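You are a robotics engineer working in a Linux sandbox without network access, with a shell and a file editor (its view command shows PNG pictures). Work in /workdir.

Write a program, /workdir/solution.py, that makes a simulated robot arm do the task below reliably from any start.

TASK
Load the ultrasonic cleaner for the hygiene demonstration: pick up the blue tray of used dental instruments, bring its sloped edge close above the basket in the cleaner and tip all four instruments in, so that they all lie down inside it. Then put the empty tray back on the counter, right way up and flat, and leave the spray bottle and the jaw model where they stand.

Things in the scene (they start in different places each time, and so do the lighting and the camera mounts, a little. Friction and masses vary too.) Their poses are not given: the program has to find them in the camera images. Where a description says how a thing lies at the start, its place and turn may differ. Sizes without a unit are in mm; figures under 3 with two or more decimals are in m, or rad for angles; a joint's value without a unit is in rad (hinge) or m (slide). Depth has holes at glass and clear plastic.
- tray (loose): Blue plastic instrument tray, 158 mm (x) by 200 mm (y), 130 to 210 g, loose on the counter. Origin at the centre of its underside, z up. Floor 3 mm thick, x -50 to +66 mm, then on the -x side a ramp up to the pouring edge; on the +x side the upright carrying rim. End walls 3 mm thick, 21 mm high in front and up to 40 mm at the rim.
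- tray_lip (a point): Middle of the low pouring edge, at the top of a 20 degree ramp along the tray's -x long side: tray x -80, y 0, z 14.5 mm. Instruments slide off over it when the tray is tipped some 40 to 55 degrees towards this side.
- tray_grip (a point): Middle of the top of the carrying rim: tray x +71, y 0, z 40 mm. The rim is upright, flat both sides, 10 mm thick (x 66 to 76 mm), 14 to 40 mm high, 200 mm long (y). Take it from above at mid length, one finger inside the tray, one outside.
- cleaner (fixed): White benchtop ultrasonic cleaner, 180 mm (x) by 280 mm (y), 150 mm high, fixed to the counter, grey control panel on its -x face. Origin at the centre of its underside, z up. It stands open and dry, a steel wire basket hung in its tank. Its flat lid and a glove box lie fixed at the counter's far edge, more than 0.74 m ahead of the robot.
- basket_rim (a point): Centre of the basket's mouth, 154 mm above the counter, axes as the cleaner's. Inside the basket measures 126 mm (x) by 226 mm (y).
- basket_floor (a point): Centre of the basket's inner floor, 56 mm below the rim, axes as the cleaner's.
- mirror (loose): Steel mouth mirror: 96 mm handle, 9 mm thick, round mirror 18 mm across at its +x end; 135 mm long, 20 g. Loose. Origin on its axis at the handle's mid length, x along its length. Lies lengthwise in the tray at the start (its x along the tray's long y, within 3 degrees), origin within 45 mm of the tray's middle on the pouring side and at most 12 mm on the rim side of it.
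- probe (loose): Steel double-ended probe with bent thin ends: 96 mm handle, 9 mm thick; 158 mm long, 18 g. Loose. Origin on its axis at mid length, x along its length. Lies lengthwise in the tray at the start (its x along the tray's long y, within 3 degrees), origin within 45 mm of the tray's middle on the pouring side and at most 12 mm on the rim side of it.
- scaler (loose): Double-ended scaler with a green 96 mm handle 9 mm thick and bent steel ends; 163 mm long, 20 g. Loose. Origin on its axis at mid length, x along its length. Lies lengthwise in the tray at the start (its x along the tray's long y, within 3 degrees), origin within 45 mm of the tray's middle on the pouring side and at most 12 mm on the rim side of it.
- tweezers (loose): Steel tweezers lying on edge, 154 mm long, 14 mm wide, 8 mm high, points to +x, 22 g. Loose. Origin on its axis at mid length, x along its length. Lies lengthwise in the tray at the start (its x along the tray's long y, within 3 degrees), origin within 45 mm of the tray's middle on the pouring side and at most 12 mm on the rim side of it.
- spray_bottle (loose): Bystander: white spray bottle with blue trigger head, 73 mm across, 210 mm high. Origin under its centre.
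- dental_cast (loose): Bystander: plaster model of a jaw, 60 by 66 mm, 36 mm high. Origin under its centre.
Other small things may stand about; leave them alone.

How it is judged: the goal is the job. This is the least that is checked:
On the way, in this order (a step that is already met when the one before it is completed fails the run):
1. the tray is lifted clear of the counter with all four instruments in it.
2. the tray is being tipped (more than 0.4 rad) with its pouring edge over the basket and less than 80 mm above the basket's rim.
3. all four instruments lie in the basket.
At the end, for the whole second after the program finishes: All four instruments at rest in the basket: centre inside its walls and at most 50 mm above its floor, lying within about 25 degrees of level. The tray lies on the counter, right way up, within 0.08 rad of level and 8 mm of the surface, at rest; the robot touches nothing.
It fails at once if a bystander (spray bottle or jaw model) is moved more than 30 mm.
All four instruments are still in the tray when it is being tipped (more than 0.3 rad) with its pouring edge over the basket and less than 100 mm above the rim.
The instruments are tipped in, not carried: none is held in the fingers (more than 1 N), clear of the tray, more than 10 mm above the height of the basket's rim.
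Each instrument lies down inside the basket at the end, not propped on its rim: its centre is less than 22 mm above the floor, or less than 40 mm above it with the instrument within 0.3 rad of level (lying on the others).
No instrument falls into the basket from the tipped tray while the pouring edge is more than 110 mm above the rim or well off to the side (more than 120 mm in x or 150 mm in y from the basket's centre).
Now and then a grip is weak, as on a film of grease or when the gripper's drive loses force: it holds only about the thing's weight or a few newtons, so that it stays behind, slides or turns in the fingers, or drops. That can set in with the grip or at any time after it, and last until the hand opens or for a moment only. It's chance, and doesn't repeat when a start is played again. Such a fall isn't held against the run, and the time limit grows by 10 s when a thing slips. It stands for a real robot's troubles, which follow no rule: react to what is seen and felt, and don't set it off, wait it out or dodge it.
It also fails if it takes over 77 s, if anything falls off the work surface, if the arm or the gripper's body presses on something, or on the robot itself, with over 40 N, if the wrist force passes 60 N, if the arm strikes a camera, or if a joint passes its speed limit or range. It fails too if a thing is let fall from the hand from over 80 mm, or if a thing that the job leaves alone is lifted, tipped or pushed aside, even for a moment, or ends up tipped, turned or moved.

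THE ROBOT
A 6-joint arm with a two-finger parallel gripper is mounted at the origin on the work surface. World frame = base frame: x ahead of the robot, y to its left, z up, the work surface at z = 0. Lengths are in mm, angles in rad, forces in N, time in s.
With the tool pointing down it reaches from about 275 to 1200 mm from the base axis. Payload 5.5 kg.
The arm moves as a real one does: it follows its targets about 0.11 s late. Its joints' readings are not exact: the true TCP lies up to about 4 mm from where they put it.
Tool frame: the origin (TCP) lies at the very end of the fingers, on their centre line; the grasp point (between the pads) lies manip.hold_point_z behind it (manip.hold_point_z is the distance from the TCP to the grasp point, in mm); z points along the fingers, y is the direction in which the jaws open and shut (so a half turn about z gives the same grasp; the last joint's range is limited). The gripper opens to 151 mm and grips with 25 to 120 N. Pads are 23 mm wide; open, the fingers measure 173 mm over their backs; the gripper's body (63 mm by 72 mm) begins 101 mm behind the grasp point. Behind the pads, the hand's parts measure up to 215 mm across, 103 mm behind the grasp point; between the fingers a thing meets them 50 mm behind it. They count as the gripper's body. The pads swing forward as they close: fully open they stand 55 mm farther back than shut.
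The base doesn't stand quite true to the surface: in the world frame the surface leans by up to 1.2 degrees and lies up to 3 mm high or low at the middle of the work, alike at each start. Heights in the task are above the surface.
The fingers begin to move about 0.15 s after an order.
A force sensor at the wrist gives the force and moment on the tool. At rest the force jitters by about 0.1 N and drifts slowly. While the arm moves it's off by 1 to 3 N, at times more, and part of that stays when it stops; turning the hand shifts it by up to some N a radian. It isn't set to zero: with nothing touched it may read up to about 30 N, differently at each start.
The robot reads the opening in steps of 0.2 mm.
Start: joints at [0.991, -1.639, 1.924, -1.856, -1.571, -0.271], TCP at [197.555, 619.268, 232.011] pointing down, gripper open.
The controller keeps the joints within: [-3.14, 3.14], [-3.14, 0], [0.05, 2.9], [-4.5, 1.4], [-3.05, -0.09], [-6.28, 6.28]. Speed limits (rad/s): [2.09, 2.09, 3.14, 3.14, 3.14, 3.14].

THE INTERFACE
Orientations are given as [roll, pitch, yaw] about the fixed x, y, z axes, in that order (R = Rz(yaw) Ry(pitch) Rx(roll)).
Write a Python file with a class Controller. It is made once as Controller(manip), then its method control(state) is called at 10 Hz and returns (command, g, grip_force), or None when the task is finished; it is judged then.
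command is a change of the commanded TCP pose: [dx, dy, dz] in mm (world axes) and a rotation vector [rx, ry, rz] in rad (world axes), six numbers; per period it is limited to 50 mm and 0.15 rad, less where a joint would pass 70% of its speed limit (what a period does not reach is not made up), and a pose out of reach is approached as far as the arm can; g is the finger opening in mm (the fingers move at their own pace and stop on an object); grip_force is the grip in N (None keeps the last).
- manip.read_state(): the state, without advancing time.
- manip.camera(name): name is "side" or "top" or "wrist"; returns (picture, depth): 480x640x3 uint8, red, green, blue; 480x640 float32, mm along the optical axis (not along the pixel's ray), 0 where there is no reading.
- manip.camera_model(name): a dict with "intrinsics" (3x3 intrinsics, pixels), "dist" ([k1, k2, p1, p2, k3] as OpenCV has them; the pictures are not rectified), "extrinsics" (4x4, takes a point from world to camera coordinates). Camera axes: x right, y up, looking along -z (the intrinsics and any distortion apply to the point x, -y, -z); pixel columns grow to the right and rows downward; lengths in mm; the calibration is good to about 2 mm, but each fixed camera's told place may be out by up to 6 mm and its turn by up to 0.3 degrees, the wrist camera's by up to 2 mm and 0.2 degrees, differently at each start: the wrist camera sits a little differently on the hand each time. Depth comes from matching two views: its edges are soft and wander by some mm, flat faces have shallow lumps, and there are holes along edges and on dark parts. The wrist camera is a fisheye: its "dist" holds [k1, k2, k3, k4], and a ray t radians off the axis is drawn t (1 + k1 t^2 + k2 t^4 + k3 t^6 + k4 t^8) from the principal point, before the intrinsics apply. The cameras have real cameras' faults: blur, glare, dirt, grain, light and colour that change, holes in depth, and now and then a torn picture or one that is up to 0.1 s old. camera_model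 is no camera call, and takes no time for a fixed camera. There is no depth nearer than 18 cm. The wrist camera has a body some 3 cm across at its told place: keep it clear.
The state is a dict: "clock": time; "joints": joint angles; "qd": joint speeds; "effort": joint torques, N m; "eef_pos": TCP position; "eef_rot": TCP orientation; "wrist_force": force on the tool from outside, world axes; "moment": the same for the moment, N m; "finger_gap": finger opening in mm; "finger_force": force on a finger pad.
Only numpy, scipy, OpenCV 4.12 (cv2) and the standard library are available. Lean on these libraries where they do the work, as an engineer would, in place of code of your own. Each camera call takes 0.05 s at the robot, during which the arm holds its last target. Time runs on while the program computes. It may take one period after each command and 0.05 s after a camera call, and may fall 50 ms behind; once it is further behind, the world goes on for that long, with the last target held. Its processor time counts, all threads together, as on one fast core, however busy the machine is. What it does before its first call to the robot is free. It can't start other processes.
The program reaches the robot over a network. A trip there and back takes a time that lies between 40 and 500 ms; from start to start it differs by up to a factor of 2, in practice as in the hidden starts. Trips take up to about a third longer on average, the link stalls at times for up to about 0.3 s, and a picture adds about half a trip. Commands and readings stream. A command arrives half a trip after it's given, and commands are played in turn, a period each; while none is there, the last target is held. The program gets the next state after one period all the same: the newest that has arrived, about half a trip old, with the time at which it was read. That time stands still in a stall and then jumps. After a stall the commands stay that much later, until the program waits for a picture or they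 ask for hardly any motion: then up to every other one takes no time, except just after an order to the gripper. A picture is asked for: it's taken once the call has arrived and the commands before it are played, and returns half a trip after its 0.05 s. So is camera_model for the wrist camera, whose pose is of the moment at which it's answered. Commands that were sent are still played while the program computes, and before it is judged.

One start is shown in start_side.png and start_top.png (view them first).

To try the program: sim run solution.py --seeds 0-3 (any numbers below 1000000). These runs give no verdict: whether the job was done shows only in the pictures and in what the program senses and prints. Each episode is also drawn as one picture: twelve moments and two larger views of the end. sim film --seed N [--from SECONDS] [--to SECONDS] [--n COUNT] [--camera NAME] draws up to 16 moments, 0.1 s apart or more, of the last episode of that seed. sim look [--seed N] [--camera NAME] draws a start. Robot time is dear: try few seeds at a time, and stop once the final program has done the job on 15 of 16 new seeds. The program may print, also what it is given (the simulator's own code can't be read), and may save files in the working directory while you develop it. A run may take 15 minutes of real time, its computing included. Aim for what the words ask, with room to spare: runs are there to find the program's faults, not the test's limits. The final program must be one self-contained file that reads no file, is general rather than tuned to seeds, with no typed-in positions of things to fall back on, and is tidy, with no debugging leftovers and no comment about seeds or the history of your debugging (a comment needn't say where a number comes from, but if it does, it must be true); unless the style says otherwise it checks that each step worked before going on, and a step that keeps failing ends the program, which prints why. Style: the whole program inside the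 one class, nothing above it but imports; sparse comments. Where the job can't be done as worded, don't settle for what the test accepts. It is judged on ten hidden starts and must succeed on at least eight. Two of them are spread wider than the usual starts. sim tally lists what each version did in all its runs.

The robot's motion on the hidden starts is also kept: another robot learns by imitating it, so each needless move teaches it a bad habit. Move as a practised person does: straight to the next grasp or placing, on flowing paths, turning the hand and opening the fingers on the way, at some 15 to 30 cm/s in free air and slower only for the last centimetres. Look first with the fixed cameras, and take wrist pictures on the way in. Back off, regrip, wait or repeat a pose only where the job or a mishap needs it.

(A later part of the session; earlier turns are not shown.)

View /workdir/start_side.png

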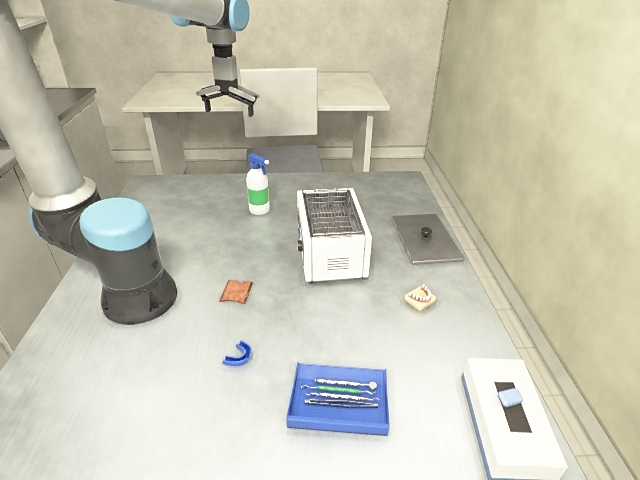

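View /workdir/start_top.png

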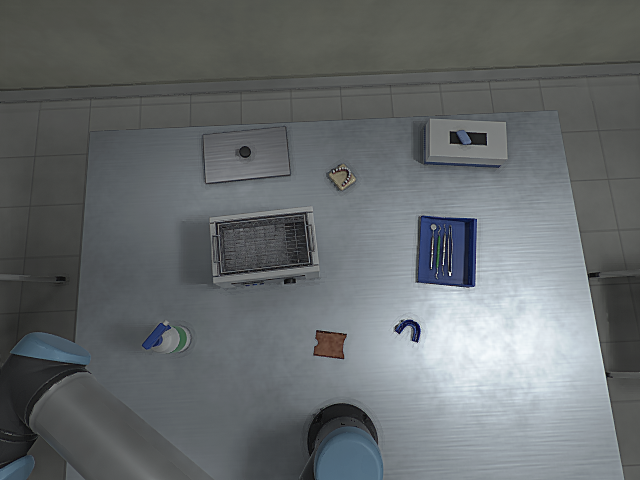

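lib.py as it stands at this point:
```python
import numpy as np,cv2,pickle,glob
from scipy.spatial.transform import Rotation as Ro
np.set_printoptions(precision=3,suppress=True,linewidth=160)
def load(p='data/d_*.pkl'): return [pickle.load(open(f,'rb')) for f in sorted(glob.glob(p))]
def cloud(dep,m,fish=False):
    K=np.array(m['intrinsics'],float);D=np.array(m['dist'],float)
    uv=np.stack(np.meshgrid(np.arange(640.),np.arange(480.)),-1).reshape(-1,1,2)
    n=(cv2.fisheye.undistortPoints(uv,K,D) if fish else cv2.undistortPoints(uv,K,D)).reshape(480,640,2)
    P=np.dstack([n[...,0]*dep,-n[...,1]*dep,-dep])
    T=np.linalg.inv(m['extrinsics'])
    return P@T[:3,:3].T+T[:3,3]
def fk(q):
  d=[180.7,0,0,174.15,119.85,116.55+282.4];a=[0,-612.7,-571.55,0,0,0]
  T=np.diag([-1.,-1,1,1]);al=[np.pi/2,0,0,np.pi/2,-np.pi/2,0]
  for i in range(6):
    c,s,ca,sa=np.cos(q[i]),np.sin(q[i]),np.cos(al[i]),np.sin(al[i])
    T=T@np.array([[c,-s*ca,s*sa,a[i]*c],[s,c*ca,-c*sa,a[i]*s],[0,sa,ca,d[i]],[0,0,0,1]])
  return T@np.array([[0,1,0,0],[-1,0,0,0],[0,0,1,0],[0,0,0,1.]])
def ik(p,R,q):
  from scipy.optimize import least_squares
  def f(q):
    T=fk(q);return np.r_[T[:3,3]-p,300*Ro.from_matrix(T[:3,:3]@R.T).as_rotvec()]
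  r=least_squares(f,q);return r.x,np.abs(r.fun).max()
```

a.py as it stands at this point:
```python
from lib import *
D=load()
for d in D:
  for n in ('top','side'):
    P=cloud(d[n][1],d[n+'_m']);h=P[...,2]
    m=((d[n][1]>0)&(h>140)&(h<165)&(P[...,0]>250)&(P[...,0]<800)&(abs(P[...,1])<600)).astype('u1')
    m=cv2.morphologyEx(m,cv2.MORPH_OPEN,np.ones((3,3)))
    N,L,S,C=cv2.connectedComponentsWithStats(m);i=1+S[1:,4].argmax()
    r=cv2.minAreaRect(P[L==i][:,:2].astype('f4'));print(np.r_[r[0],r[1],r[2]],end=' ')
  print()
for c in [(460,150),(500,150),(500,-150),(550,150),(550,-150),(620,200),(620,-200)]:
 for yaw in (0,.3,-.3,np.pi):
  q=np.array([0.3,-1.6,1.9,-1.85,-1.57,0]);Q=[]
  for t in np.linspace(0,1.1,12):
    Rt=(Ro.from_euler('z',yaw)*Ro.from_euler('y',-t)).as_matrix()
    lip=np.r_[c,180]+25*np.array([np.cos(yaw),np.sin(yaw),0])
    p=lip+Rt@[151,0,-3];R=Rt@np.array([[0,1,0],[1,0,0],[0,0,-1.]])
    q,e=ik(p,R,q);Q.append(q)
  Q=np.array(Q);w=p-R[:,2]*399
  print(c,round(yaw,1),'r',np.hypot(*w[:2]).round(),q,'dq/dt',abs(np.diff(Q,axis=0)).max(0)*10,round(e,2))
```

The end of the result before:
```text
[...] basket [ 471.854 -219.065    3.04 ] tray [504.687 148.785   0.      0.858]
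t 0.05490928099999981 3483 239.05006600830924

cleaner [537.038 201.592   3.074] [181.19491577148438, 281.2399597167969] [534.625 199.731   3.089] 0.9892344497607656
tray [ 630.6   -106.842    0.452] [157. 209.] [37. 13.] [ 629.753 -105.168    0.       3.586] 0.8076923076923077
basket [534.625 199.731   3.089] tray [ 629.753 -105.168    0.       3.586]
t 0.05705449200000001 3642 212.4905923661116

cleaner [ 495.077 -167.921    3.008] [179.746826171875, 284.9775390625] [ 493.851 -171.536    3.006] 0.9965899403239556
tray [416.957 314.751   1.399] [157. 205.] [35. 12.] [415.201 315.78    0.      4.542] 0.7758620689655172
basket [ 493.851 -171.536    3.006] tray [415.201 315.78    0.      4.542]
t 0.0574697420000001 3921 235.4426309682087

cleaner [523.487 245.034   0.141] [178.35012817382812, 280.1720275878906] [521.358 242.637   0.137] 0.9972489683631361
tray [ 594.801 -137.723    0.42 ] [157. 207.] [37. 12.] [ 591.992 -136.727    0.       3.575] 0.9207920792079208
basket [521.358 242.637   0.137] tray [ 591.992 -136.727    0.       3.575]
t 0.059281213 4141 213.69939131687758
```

```bash
cd /workdir; cat > a.py <<'E'
from lib import *
import time,solution
class M:
  def __init__(s,d): s.d=d
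  def camera(s,n): return s.d[n]
  def camera_model(s,n): return s.d[n+'_m']
r=[]
for d in load():
  c=solution.Controller(M(d));c.control(d['st'])
  v=c.to_counter(c.look('top'));m=c.tray_mask(v)
  im=cv2.applyColorMap((v.blue*500+60).clip(0,255).astype('u1'),cv2.COLORMAP_TURBO)
  im=cv2.resize(im,None,fx=2,fy=2,interpolation=0)
  cs,_=cv2.findContours(cv2.resize(m.astype('u1'),None,fx=2,fy=2,interpolation=0),0,1);cv2.drawContours(im,cs,-1,(255,255,255),1)
  r.append(im)
r.append(im*0)
cv2.imwrite('m.png',np.vstack([np.hstack(r[i:i+3]) for i in (0,3,6)]))
E
python3 a.py >/dev/null
```

View /workdir/m.png

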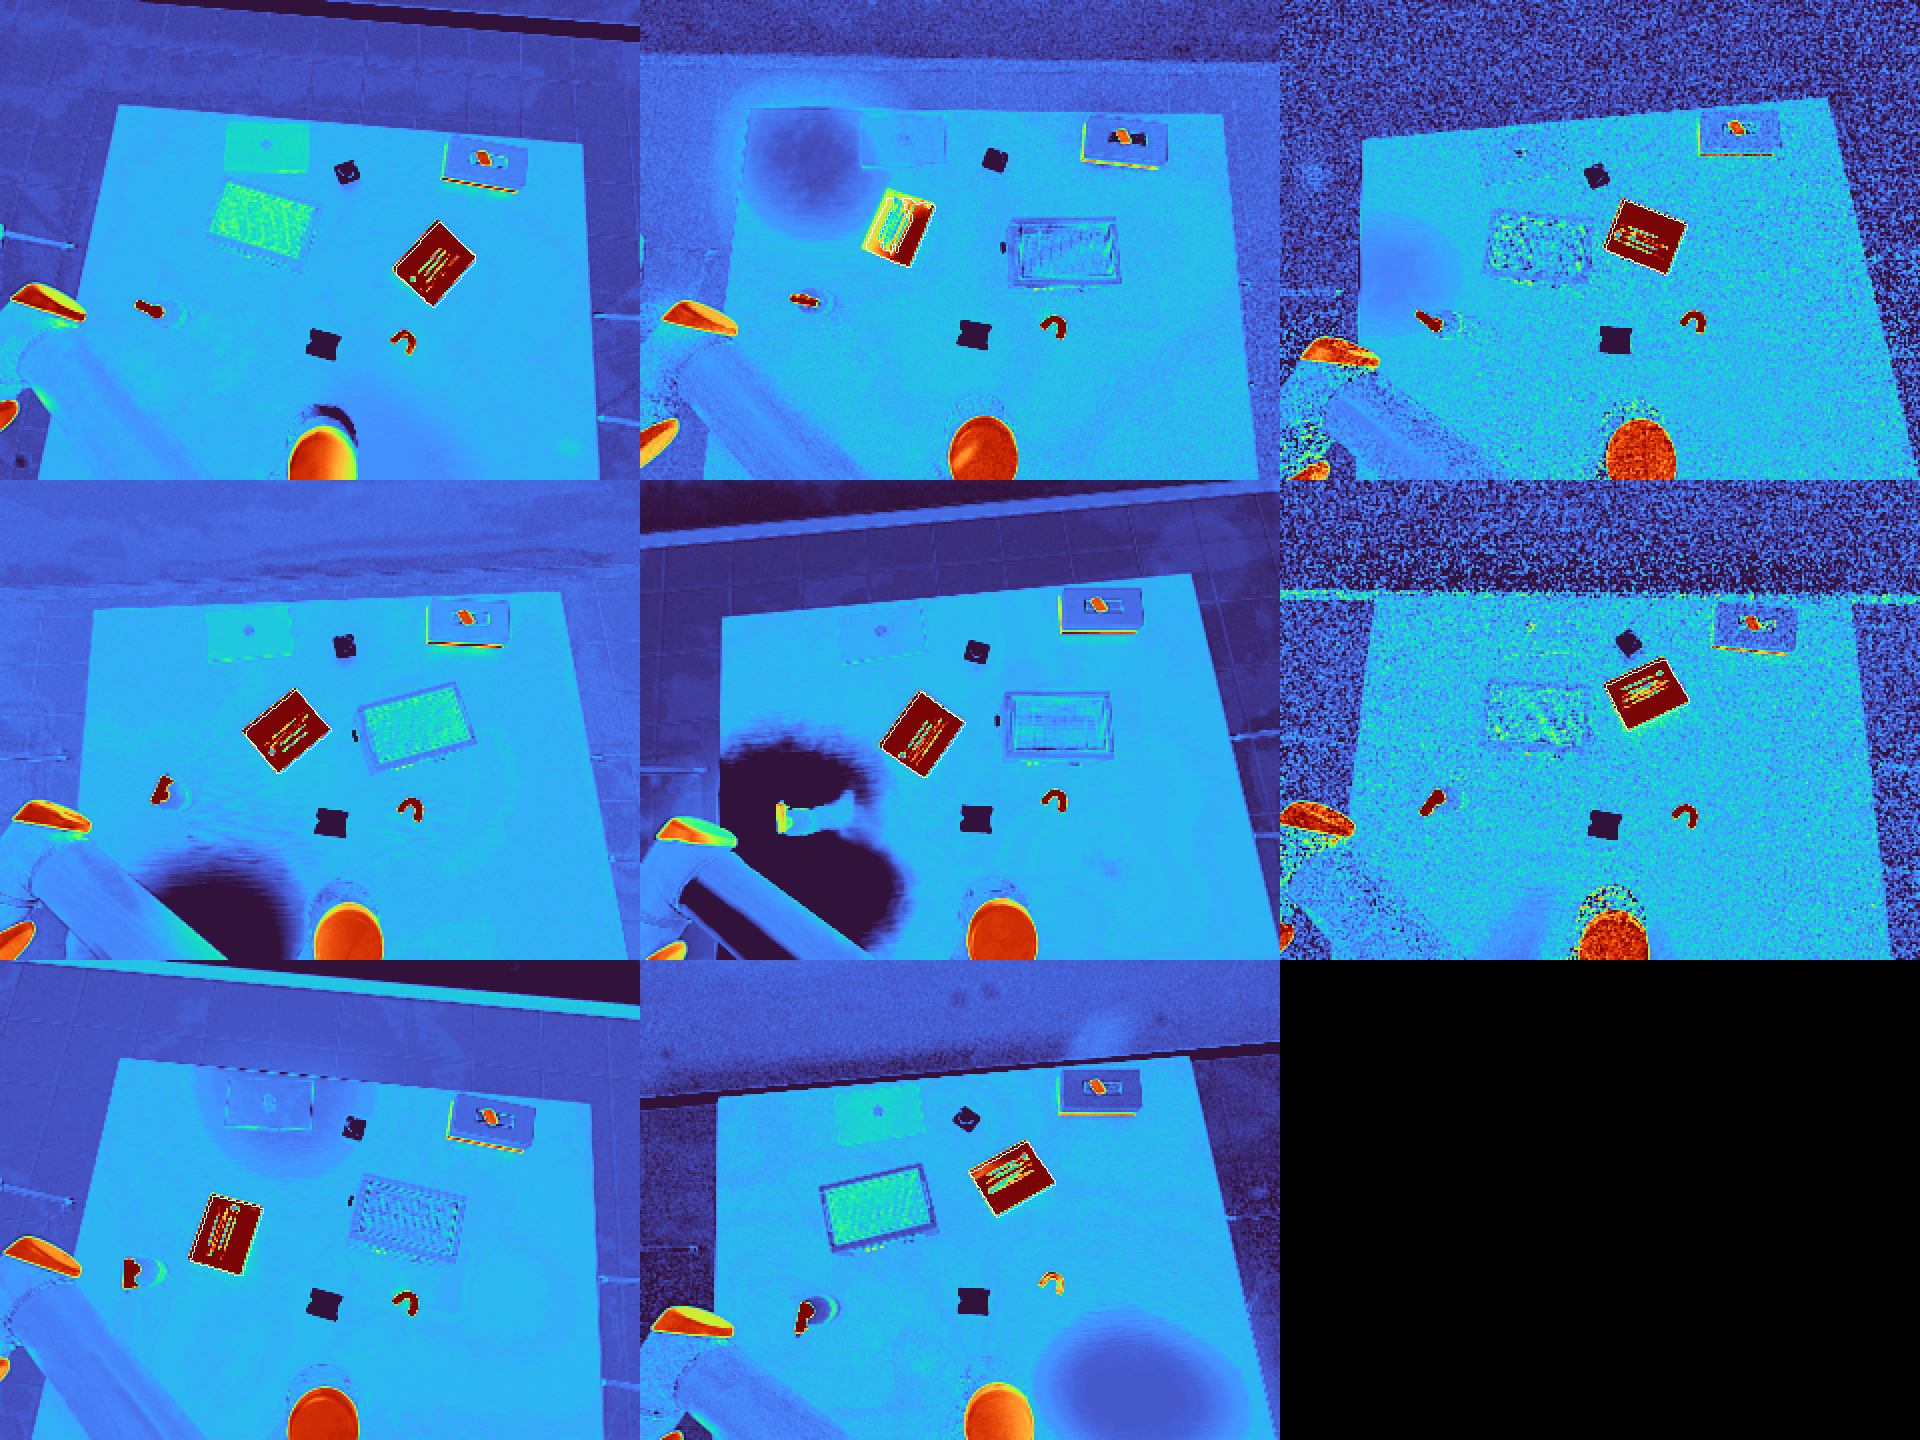

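```bash
cd /workdir; cat solution.py logwrap.txt > dev.py; time sim run dev.py --seeds 1-2
```

```text
seed 1: ran (19.69 s, 0.05 s of it while the program computed)
  peaks (forces smoothed over 0.04 s; joint_speed as a share of its limit): {'wrist_N': 30.58, 'joint_speed': 0.45}
  printed:
    cleaner [ 4.96093719e+02 -2.10270233e+02  2.18352628e-01] [180.65289306640625, 293.2749328613281] [ 4.95070090e+02 -2.12989613e+02  2.24191683e-01] 0.9326383319967922
    tray [515.60919189 146.12554932   0.66504918] [167. 205.] [12. 34.] [514.48354481 146.56560475   0.           0.67131782] 1.0
    basket [ 4.95070090e+02 -2.12989613e+02  2.24191683e-01] tray [514.48354481 146.56560475   0.           0.67131782]
    /workdir/data/r_1799223227815944688.pkl
seed 2: ran (20.7 s)
  peaks (forces smoothed over 0.04 s; joint_speed as a share of its limit): {'wrist_N': 12.18, 'joint_speed': 0.45}
  printed:
    cleaner [523.24182129 201.50900269   2.93289244] [176.0128173828125, 279.4533996582031] [521.89207996 199.76371061   2.93926053] 0.9924717691342535
    tray [ 546.30743408 -102.86322021    2.65107094] [169. 206.] [37. 13.] [ 545.63422766 -101.88690697    0.            5.79287716] 1.0
    basket [521.89207996 199.76371061   2.93926053] tray [ 545.63422766 -101.88690697    0.            5.79287716]
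    /workdir/data/r_1799223225041631914.pkl
seed 1 drawn, picture: /workdir/pics/film_10_1.png
seed 2 drawn, picture: /workdir/pics/film_10_2.png
2 run

real	0m23.658s
user	0m0.028s
sys	0m0.004s
```

View /workdir/pics/film_10_1.png

```bash
cd /workdir; cat > show.py <<'E'
from lib import *
import sys
rows=[]
for f in sys.argv[1:]:
  r=pickle.load(open(f,'rb'))
  W=[p for p in r['pics'] if p['name']=='wrist'][:4]
  rows.append(np.hstack([p['pic'][...,::-1] for p in W]))
  v=[]
  for p in W:
    a=cv2.applyColorMap(((p['dep']-180)*1.2).clip(0,255).astype('u1'),cv2.COLORMAP_TURBO);a[p['dep']==0]=0;v.append(a)
  rows.append(np.hstack(v))
cv2.imwrite('m.png',np.vstack(rows))
E
cat > tr.py <<'E'
from lib import *
import sys
r=pickle.load(open(sys.argv[1],'rb'));a,b=(float(x) for x in sys.argv[2:4]) if len(sys.argv)>2 else (0,99)
np.set_printoptions(precision=2,formatter={'float':lambda x:'%6.2f'%x})
f0=r['log'][0][0]['wrist_force'];m0=r['log'][0][0]['moment']
ks={p['k']:p['name'] for p in r['pics']}
for k,(st,c,pose,sent) in enumerate(r['log']):
  if not a<=st['clock']<=b or sent is None: continue
  R=Ro.from_euler('xyz',st['eef_rot']).as_matrix()
  print('%5.2f'%st['clock'],'z%5.1f t%4.2f'%(pose[2],pose[4]),'e%5.1f'%np.linalg.norm(sent[0]-st['eef_pos']),'g',c and c[1],'%5.1f %5.1f'%(st['finger_gap'],st['finger_force']),st['wrist_force']-f0,(st['moment']-m0)@R,ks.get(k,''))
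E
python3 show.py data/r_*; python3 tr.py data/r_1799223227815944688.pkl 3 30
```

View /workdir/m.png

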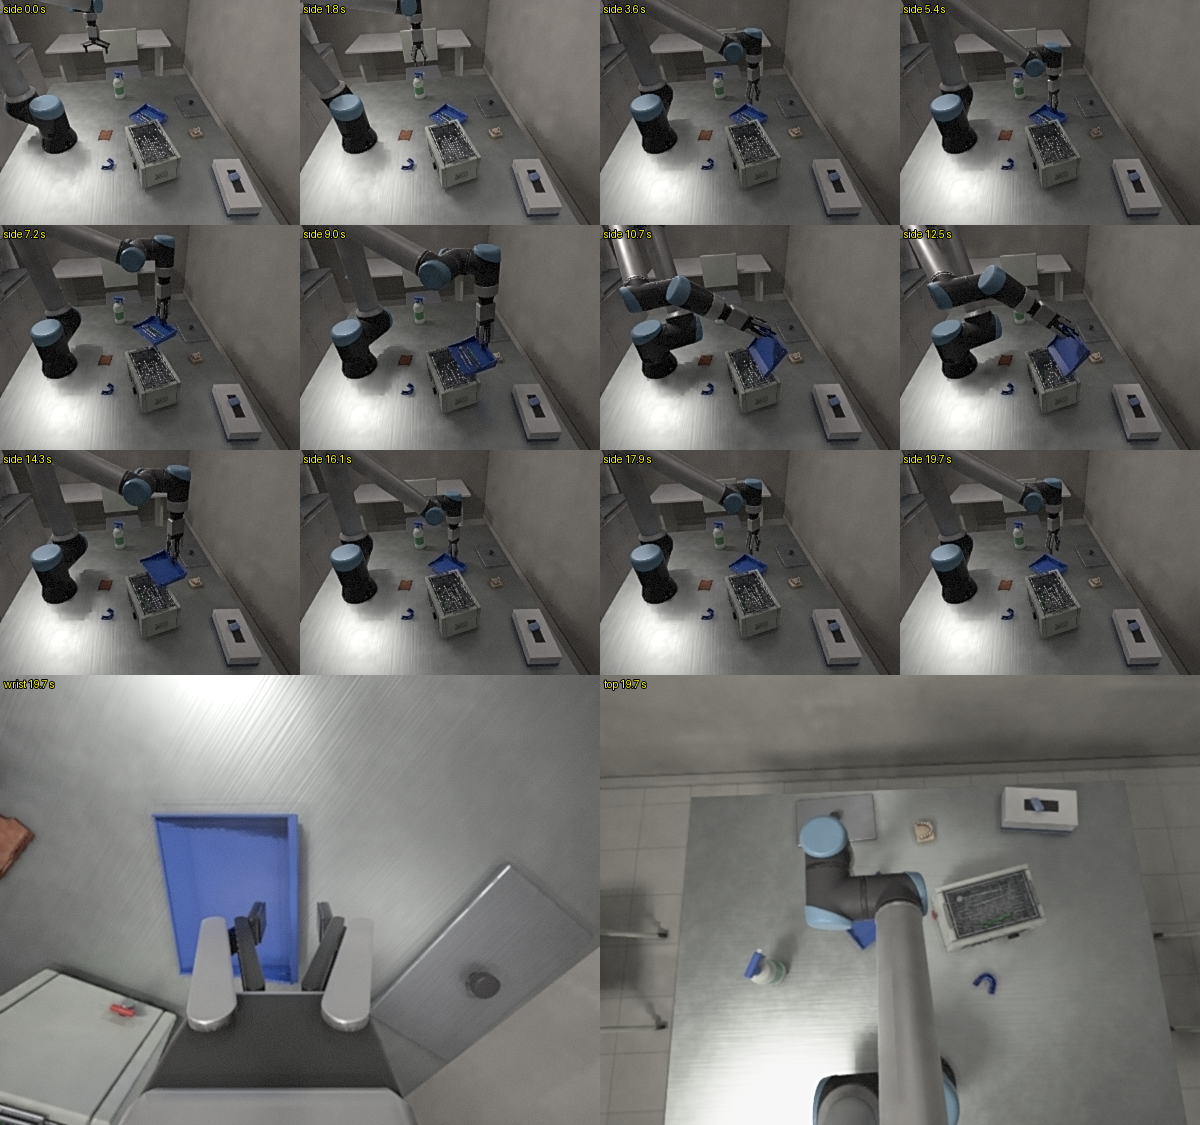

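```text
 3.01 z 88.0 t0.00 e 18.1 g 46.0  45.9   0.0 [  0.63   1.58  -0.79] [ -0.02  -0.15  -0.04] 
 3.10 z 88.0 t0.00 e  6.8 g 46.0  45.9   0.0 [  1.06   1.37  -0.93] [ -0.01  -0.14  -0.04] 
 3.21 z 87.6 t0.00 e  1.5 g 46.0  45.9   0.0 [  1.64   1.55  -1.13] [  0.00  -0.07  -0.04] wrist
 3.51 z 84.3 t0.00 e  3.7 g 46.0  45.9   0.0 [  0.59   2.17  -0.02] [  0.01  -0.01  -0.04] 
 3.62 z 76.9 t0.00 e 11.0 g 46.0  45.9   0.0 [  0.88   2.16   0.06] [  0.02  -0.01  -0.03] 
 3.72 z 66.6 t0.00 e 19.7 g 46.0  45.9   0.0 [  0.70   1.95   0.45] [  0.02  -0.00  -0.03] 
 3.82 z 55.9 t0.00 e 25.6 g 46.0  45.9   0.0 [  1.38   2.01   0.28] [  0.02  -0.01  -0.03] 
 3.91 z 45.1 t0.00 e 28.8 g 46.0  45.9   0.0 [  0.13   2.02   0.37] [ -0.00  -0.01  -0.04] 
 4.01 z 34.4 t0.00 e 29.3 g 46.0  45.9   0.0 [  0.46   2.52  -0.50] [  0.01  -0.00  -0.03] 
 4.12 z 24.1 t0.00 e 28.1 g 46.0  45.9   0.0 [  1.26   1.75   0.58] [  0.01  -0.01  -0.04] 
 4.22 z 16.7 t0.00 e 24.8 g 46.0  45.9   0.0 [  0.94   1.51   0.07] [  0.01  -0.01  -0.04] 
 4.32 z 13.4 t0.00 e 17.6 g 46.0  45.9   0.0 [  1.63   1.76  -0.62] [ -0.03  -0.02  -0.03] 
 4.42 z 13.0 t0.00 e  9.4 g 46.0  45.9   0.0 [  1.23   1.65   0.19] [ -0.01  -0.02  -0.04] 
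 4.51 z 13.0 t0.00 e  3.7 g 0.0  45.9   0.0 [  0.96   2.06  -0.30] [  0.01  -0.01  -0.04] 
 4.62 z 13.0 t0.00 e  0.6 g 0.0  45.9   0.0 [  0.94   1.92  -0.10] [  0.01  -0.01  -0.04] 
 4.71 z 13.0 t0.00 e  0.1 g 0.0  45.9   0.0 [  0.92   1.63   0.01] [  0.00  -0.01  -0.04] 
 4.82 z 13.0 t0.00 e  0.0 g 0.0  34.4   0.0 [  0.92   2.29  -0.05] [ -0.00  -0.01  -0.03] 
 4.92 z 13.0 t0.00 e  0.0 g 0.0  18.4   0.3 [  4.24   7.35   1.98] [ -1.37   0.46  -0.03] 
 5.02 z 13.0 t0.00 e  0.8 g 0.0   7.4  50.6 [ -0.79   2.62   6.89] [  0.31   0.62  -0.02] 
 5.12 z 13.0 t0.00 e  0.8 g 0.0   7.4  50.7 [  0.07   2.51   7.72] [  0.12   0.39  -0.03] 
 5.22 z 13.0 t0.00 e  0.8 g 0.0   7.4  50.7 [ -0.11   2.55   7.65] [  0.11   0.39  -0.04] 
 5.31 z 13.5 t0.00 e  0.6 g 0.0   7.4  50.7 [ -0.12   2.59   7.62] [  0.12   0.39  -0.03] wrist
 5.63 z 17.6 t0.00 e  4.1 g 0.0   7.4  50.7 [  0.27   2.66   7.41] [  0.09   0.37  -0.04] 
 5.72 z 27.6 t0.00 e 14.0 g 0.0   7.4  49.8 [  1.83   2.30   1.40] [ -0.40  -0.14  -0.04] 
 5.83 z 43.4 t0.00 e 28.5 g 0.0   7.4  49.8 [  0.87   1.71  -2.99] [ -0.14  -0.00  -0.04] 
 5.93 z 62.9 t0.00 e 41.6 g 0.0   7.4  50.1 [  1.09   2.06  -3.89] [ -0.18   0.01  -0.04] 
 6.03 z 82.8 t0.00 e 50.8 g 0.0   7.4  50.1 [  1.17   1.81  -3.56] [ -0.16   0.01  -0.03] 
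 6.12 z102.8 t0.00 e 54.3 g 0.0   7.4  50.1 [  1.19   2.49  -3.30] [ -0.16   0.00  -0.03] 
 6.23 z122.7 t0.00 e 53.4 g 0.0   7.4  50.1 [  0.64   2.91  -2.73] [ -0.15   0.00  -0.03] 
 6.33 z142.6 t0.00 e 53.6 g 0.0   7.4  50.1 [  0.55   2.04  -3.45] [ -0.13   0.02  -0.04] 
 6.42 z162.1 t0.00 e 56.4 g 0.0   7.4  50.1 [  1.92   2.92  -2.29] [ -0.16   0.03  -0.04] 
 6.53 z177.9 t0.00 e 56.9 g 0.0   7.4  50.1 [  0.82   2.34  -1.94] [ -0.11   0.05  -0.03] 
 6.63 z187.9 t0.00 e 61.5 g 0.0   7.4  50.1 [  0.93   2.63  -2.80] [ -0.21   0.18  -0.04] 
 6.72 z192.0 t0.00 e 68.3 g 0.0   7.4  50.1 [  0.45   1.80  -1.48] [ -0.24   0.18  -0.03] 
 6.83 z192.5 t0.00 e 72.7 g 0.0   7.4  50.1 [  0.41   2.97  -2.77] [ -0.23   0.16  -0.03] 
 6.92 z192.5 t0.00 e 75.4 g 0.0   7.4  50.1 [ -0.40   3.03  -1.78] [ -0.19   0.11  -0.02] 
 7.03 z192.5 t0.00 e 76.1 g 0.0   7.4  50.1 [  0.56   2.02  -1.68] [ -0.17   0.03  -0.04] 
 7.13 z192.5 t0.00 e 74.1 g 0.0   7.4  50.1 [  0.33   3.20  -1.53] [ -0.15   0.02  -0.03] 
 7.23 z192.5 t0.00 e 74.1 g 0.0   7.4  50.1 [  0.86   1.07  -3.60] [ -0.16   0.01  -0.04] 
 7.33 z192.5 t0.00 e 76.4 g 0.0   7.4  50.1 [  0.30   0.80  -2.32] [ -0.15   0.02  -0.04] 
 7.43 z192.5 t0.00 e 74.1 g 0.0   7.4  50.1 [  1.21   1.70  -2.05] [ -0.14   0.03  -0.02] 
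 7.53 z192.5 t0.00 e 74.2 g 0.0   7.4  50.1 [  0.72   1.22  -2.98] [ -0.15   0.02  -0.02] 
 7.63 z192.5 t0.00 e 73.7 g 0.0   7.4  50.1 [  0.19   1.35  -2.54] [ -0.16   0.02  -0.03] 
 7.72 z192.5 t0.00 e 72.0 g 0.0   7.4  50.1 [  1.22   0.97  -2.17] [ -0.17   0.03  -0.03] 
 7.83 z192.5 t0.00 e 62.2 g 0.0   7.4  50.1 [ -0.09   2.74  -0.97] [ -0.15   0.01  -0.04] 
 7.93 z192.5 t0.00 e 44.8 g 0.0   7.4  50.1 [  0.91   0.10  -1.75] [ -0.14  -0.07  -0.02] 
 8.03 z192.5 t0.00 e 27.5 g 0.0   7.4  50.1 [  0.23   1.22  -2.58] [ -0.14  -0.14  -0.03] 
 8.12 z192.5 t0.00 e 14.0 g 0.0   7.4  50.1 [  1.67   0.29  -2.61] [ -0.15  -0.17  -0.03] 
 8.22 z192.5 t0.00 e  4.9 g 0.0   7.4  50.1 [  0.65   0.47  -2.70] [ -0.14  -0.16  -0.03] wrist
 8.54 z192.4 t0.01 e  1.4 g 0.0   7.4  49.9 [  0.62   1.16  -2.56] [ -0.14   0.02  -0.01] 
 8.64 z192.0 t0.03 e  3.9 g 0.0   7.4  49.9 [  0.68   1.15  -2.47] [ -0.16   0.03  -0.02] 
 8.74 z191.5 t0.06 e  7.7 g 0.0   7.4  49.9 [  1.18   1.12  -2.85] [ -0.19   0.02  -0.03] 
 8.84 z190.7 t0.10 e 12.0 g 0.0   7.4  49.9 [  1.42   0.84  -2.53] [ -0.15   0.02  -0.02] 
 8.94 z189.8 t0.15 e 15.7 g 0.0   7.4  50.1 [  0.78   1.23  -3.38] [ -0.05   0.03  -0.03] 
 9.04 z188.9 t0.21 e 17.7 g 0.0   7.4  50.1 [  1.39   0.87  -3.08] [  0.11   0.01  -0.02] 
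 9.12 z188.0 t0.26 e 19.5 g 0.0   7.4  50.1 [  0.47   1.25  -2.12] [  0.31   0.02  -0.01] 
 9.23 z187.1 t0.31 e 19.2 g 0.0   7.4  50.1 [  1.00   1.03  -1.96] [  0.55   0.02  -0.02] 
 9.33 z186.2 t0.36 e 19.2 g 0.0   7.4  50.1 [  0.39   0.65  -2.02] [  0.77   0.02  -0.02] 
 9.44 z185.3 t0.41 e 18.7 g 0.0   7.4  50.1 [  0.07   1.07  -1.54] [  1.00   0.03  -0.02] 
 9.54 z184.4 t0.46 e 18.7 g 0.0   7.4  50.1 [  0.28   1.29  -1.94] [  1.19   0.03  -0.02] 
 9.63 z183.5 t0.51 e 19.4 g 0.0   7.4  50.1 [ -0.20   0.72  -2.09] [  1.36   0.02  -0.02] 
 9.74 z182.6 t0.57 e 18.8 g 0.0   7.4  50.2 [ -0.84   0.08  -1.39] [  1.84  -0.01  -0.00] 
 9.84 z181.7 t0.62 e 19.3 g 0.0   7.4  50.1 [  0.15   0.39  -1.48] [  1.80   0.01   0.00] 
 9.93 z180.8 t0.67 e 20.1 g 0.0   7.4  50.2 [  0.14   0.94  -1.94] [  1.95   0.03  -0.00] 
10.03 z179.9 t0.72 e 20.2 g 0.0   7.4  50.2 [  0.01   0.49  -1.55] [  2.11   0.04   0.01] 
10.13 z179.0 t0.77 e 20.2 g 0.0   7.4  50.2 [ -0.06   0.60  -1.10] [  2.31   0.03   0.00] 
10.22 z178.1 t0.82 e 20.9 g 0.0   7.4  50.2 [ -0.30   0.59  -1.03] [  2.41   0.07   0.01] 
10.33 z177.2 t0.88 e 20.4 g 0.0   7.4  50.3 [ -0.03   0.22  -1.35] [  2.53   0.06   0.01] 
10.44 z176.3 t0.93 e 19.8 g 0.0   7.4  50.3 [ -0.78   0.53  -0.03] [  2.69   0.03   0.01] 
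10.54 z175.5 t0.97 e 18.8 g 0.0   7.4  50.3 [ -1.18   0.13  -1.69] [  2.85   0.06   0.00] 
10.64 z175.0 t1.00 e 16.2 g 0.0   7.4  50.3 [ -1.07   0.03  -1.35] [  2.97   0.04   0.01] 
10.73 z174.6 t1.02 e 12.7 g 0.0   7.4  50.3 [ -1.59   0.41  -1.38] [  3.11   0.06   0.02] 
10.83 z174.5 t1.03 e  8.0 g 0.0   9.1  18.4 [ -2.12   1.26  -1.18] [  3.23   0.05   0.02] 
10.94 z174.5 t1.03 e  3.6 g 0.0   9.3  15.5 [ -1.68   0.93  -0.69] [  3.31   0.04   0.01] 
11.03 z174.5 t1.03 e  1.6 g 0.0   9.3  15.2 [ -1.81   0.42  -1.26] [  3.35   0.04   0.02] 
11.14 z174.5 t1.03 e  0.5 g 0.0   6.9  54.8 [ -1.35   0.53  -1.64] [  3.34   0.04   0.02] 
11.24 z174.5 t1.03 e  0.3 g 0.0   6.9  54.8 [ -1.47   0.62  -1.37] [  3.31   0.05   0.02] 
11.33 z174.5 t1.03 e  0.3 g 0.0   6.9  54.8 [ -1.40   0.45  -1.18] [  3.30   0.05   0.01] top
11.92 z174.8 t1.01 e  2.3 g 0.0   6.9  54.8 [ -1.59   0.46  -1.17] [  3.30   0.04   0.02] 
12.02 z175.5 t0.97 e  7.7 g 0.0   6.9  54.8 [ -1.32   0.21  -1.13] [  3.32   0.04   0.02] 
12.12 z176.6 t0.91 e 15.7 g 0.0   6.9  54.9 [ -1.87   0.07  -1.58] [  3.39   0.01   0.01] 
12.22 z178.1 t0.82 e 24.5 g 0.0   6.9  54.9 [ -2.97   0.47  -0.37] [  3.35  -0.00   0.01] 
12.32 z179.9 t0.72 e 31.6 g 0.0   6.9  54.9 [ -2.00  -0.41  -1.49] [  3.26  -0.00   0.01] 
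12.42 z181.7 t0.62 e 36.4 g 0.0   6.9  54.8 [ -2.57  -0.23   0.02] [  3.06   0.03   0.02] 
12.53 z183.5 t0.51 e 36.7 g 0.0   6.9  54.8 [ -1.96   0.48   0.04] [  2.74   0.03   0.01] 
12.62 z185.3 t0.41 e 36.9 g 0.0   6.9  54.8 [  1.22   1.32  -0.13] [  2.09   0.11   0.00] 
12.72 z187.1 t0.31 e 37.5 g 0.0   6.9  54.8 [ -1.41  -0.48   0.16] [  2.14   0.00  -0.00] 
12.82 z188.9 t0.21 e 38.4 g 0.0   6.9  54.8 [  0.09   0.57  -0.32] [  1.79  -0.01  -0.01] 
12.93 z190.4 t0.12 e 35.2 g 0.0   6.9  54.7 [  1.11   0.76   0.50] [  1.39  -0.02  -0.01] 
13.03 z191.5 t0.06 e 30.2 g 0.0   6.9  54.7 [ -0.38   1.14  -0.41] [  1.00  -0.01  -0.02] 
13.12 z192.2 t0.02 e 22.4 g 0.0   6.9  54.7 [  1.33   2.02  -0.35] [  0.59  -0.01  -0.01] 
13.22 z192.5 t0.00 e 14.5 g 0.0   6.9  54.7 [  2.46   0.65  -0.72] [  0.26  -0.00  -0.01] 
13.32 z192.5 t0.00 e  6.2 g 0.0   6.9  54.7 [  1.90   1.71  -2.26] [  0.04   0.01  -0.01] 
13.43 z192.5 t0.00 e  1.9 g 0.0   6.9  54.7 [  1.58   0.97  -2.40] [ -0.08   0.02  -0.01] 
13.53 z192.5 t0.00 e  4.2 g 0.0   6.9  54.7 [  1.22   1.20  -2.18] [ -0.11   0.00  -0.02] 
13.62 z192.5 t0.00 e 14.1 g 0.0   6.9  54.6 [  0.86   0.93  -1.94] [ -0.08  -0.00  -0.02] 
13.72 z192.5 t0.00 e 29.6 g 0.0   6.9  54.7 [  0.49   0.49  -1.92] [ -0.05  -0.06  -0.03] 
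13.82 z192.5 t0.00 e 46.5 g 0.0   6.9  54.7 [  1.59   0.11  -2.66] [ -0.06  -0.14  -0.02] 
13.92 z192.5 t0.00 e 62.3 g 0.0   6.9  54.7 [  0.88   0.02  -1.45] [ -0.07  -0.18  -0.03] 
14.03 z192.5 t0.00 e 69.6 g 0.0   6.9  54.7 [  0.83  -0.30  -2.29] [ -0.08  -0.15  -0.02] 
14.12 z192.5 t0.00 e 75.1 g 0.0   6.9  54.7 [  1.58   0.39  -2.00] [ -0.08  -0.10  -0.02] 
14.21 z192.5 t0.00 e 78.2 g 0.0   6.9  54.7 [  0.79   0.50  -0.55] [ -0.07  -0.03  -0.02] 
14.32 z192.5 t0.00 e 73.8 g 0.0   6.9  54.7 [  0.36   1.56  -1.06] [ -0.08   0.00  -0.03] 
14.43 z192.5 t0.00 e 73.8 g 0.0   6.9  54.7 [  1.31   1.21  -1.86] [ -0.09  -0.01  -0.02] 
14.53 z192.5 t0.00 e 73.9 g 0.0   6.9  54.7 [  0.39   2.10  -1.83] [ -0.07  -0.00  -0.03] 
14.62 z192.5 t0.00 e 76.1 g 0.0   6.9  54.7 [  1.05   2.07  -1.74] [ -0.08   0.00  -0.03] 
14.72 z192.0 t0.00 e 73.9 g 0.0   6.9  54.7 [  0.53   1.42  -1.62] [ -0.08   0.00  -0.03] 
14.82 z187.9 t0.00 e 75.8 g 0.0   6.9  54.7 [  1.01   1.18  -2.02] [ -0.10   0.00  -0.03] 
14.91 z177.9 t0.00 e 75.4 g 0.0   6.9  54.7 [  1.27   1.15  -0.92] [ -0.08   0.01  -0.04] 
15.02 z162.1 t0.00 e 68.3 g 0.0   6.9  54.7 [  0.82   0.64  -0.89] [ -0.10   0.01  -0.03] 
15.12 z142.6 t0.00 e 63.2 g 0.0   6.9  54.7 [  0.40   2.13  -1.14] [ -0.11   0.06  -0.03] 
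15.22 z122.7 t0.00 e 57.4 g 0.0   6.9  54.7 [  0.70   2.53  -1.70] [ -0.14   0.14  -0.04] 
15.31 z102.8 t0.00 e 58.8 g 0.0   6.9  54.7 [  0.32   3.27  -2.00] [ -0.15   0.18  -0.03] 
15.42 z 82.8 t0.00 e 56.4 g 0.0   6.9  54.7 [  1.40   2.09  -0.58] [ -0.14   0.15  -0.03] 
15.53 z 62.9 t0.00 e 54.6 g 0.0   6.9  54.7 [  0.31   3.05  -1.32] [ -0.12   0.08  -0.03] 
15.62 z 43.4 t0.00 e 54.1 g 0.0   6.9  54.7 [  0.63   2.21  -2.12] [ -0.17  -0.03  -0.04] 
15.72 z 27.6 t0.00 e 55.6 g 0.0   6.9  54.7 [  0.59   2.03  -0.62] [ -0.05   0.03  -0.04] 
15.82 z 17.6 t0.00 e 49.6 g 0.0   6.9  54.7 [  1.02   2.22  -1.69] [ -0.08   0.00  -0.04] 
15.92 z 13.5 t0.00 e 36.4 g 0.0   6.9  54.7 [  1.47   2.03  -2.41] [ -0.07   0.01  -0.04] 
16.02 z 13.0 t0.00 e 18.9 g 0.0   6.9  54.7 [  0.46   2.10  -2.83] [ -0.06   0.02  -0.04] 
16.12 z 13.0 t0.00 e  7.8 g 0.0   6.9  56.0 [ -0.99   2.96   5.24] [  0.20  -0.10   0.03] 
16.23 z 13.0 t0.00 e  2.4 g 0.0   6.9  56.1 [ -1.12   3.34   5.79] [  0.18  -0.13   0.03] 
16.32 z 13.0 t0.00 e  2.0 g 0.0   6.9  59.7 [ -7.26   2.25  30.07] [  2.60   1.15   0.13] 
16.43 z 13.0 t0.00 e  2.2 g 46.0   6.9  59.7 [ -7.46   1.57  29.42] [  2.66   1.09   0.14] 
16.52 z 13.0 t0.00 e  2.2 g 46.0   6.9  59.7 [ -7.60   1.75  29.11] [  2.67   1.09   0.14] 
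16.62 z 13.0 t0.00 e  2.3 g 46.0   6.9  59.7 [ -7.52   1.97  29.34] [  2.65   1.09   0.14] 
16.73 z 13.0 t0.00 e  1.8 g 46.0  10.8   0.0 [  0.68   1.86  -0.44] [  0.08  -0.06  -0.04] 
16.82 z 13.0 t0.00 e  0.2 g 46.0  25.3   0.0 [  0.54   1.91   0.00] [  0.02   0.00  -0.04] 
16.93 z 13.0 t0.00 e  0.0 g 46.0  42.8   0.0 [  0.81   1.94  -0.00] [  0.01   0.00  -0.04] 
17.02 z 13.7 t0.00 e  0.7 g 46.0  45.9   0.0 [  0.71   1.93  -0.07] [ -0.00  -0.01  -0.04] 
17.12 z 19.5 t0.00 e  6.5 g 46.0  45.9   0.0 [  0.98   1.87  -0.08] [  0.01  -0.01  -0.03] 
17.23 z 32.5 t0.00 e 19.4 g 46.0  45.9   0.0 [  0.76   1.96  -0.38] [ -0.00  -0.02  -0.04] 
17.32 z 50.5 t0.00 e 36.6 g 46.0  45.9   0.0 [  0.80   1.76  -1.44] [  0.00  -0.02  -0.03] 
17.43 z 68.5 t0.00 e 49.7 g 46.0  45.9   0.0 [  0.57   1.67  -2.12] [  0.02   0.00  -0.04] 
17.52 z 81.5 t0.00 e 52.8 g 46.0  45.9   0.0 [  1.42   2.21  -1.55] [  0.01  -0.02  -0.04] 
17.62 z 87.3 t0.00 e 41.2 g 46.0  45.9   0.0 [  0.46   2.18  -0.17] [ -0.01  -0.01  -0.03] 
17.73 z 88.0 t0.00 e 24.4 g 46.0  45.9   0.0 [  1.47   3.41   0.76] [ -0.00  -0.03  -0.03] 
17.82 z 88.0 t0.00 e 11.4 g None  45.9   0.0 [  1.05   2.07   0.56] [ -0.00  -0.01  -0.04] top
```

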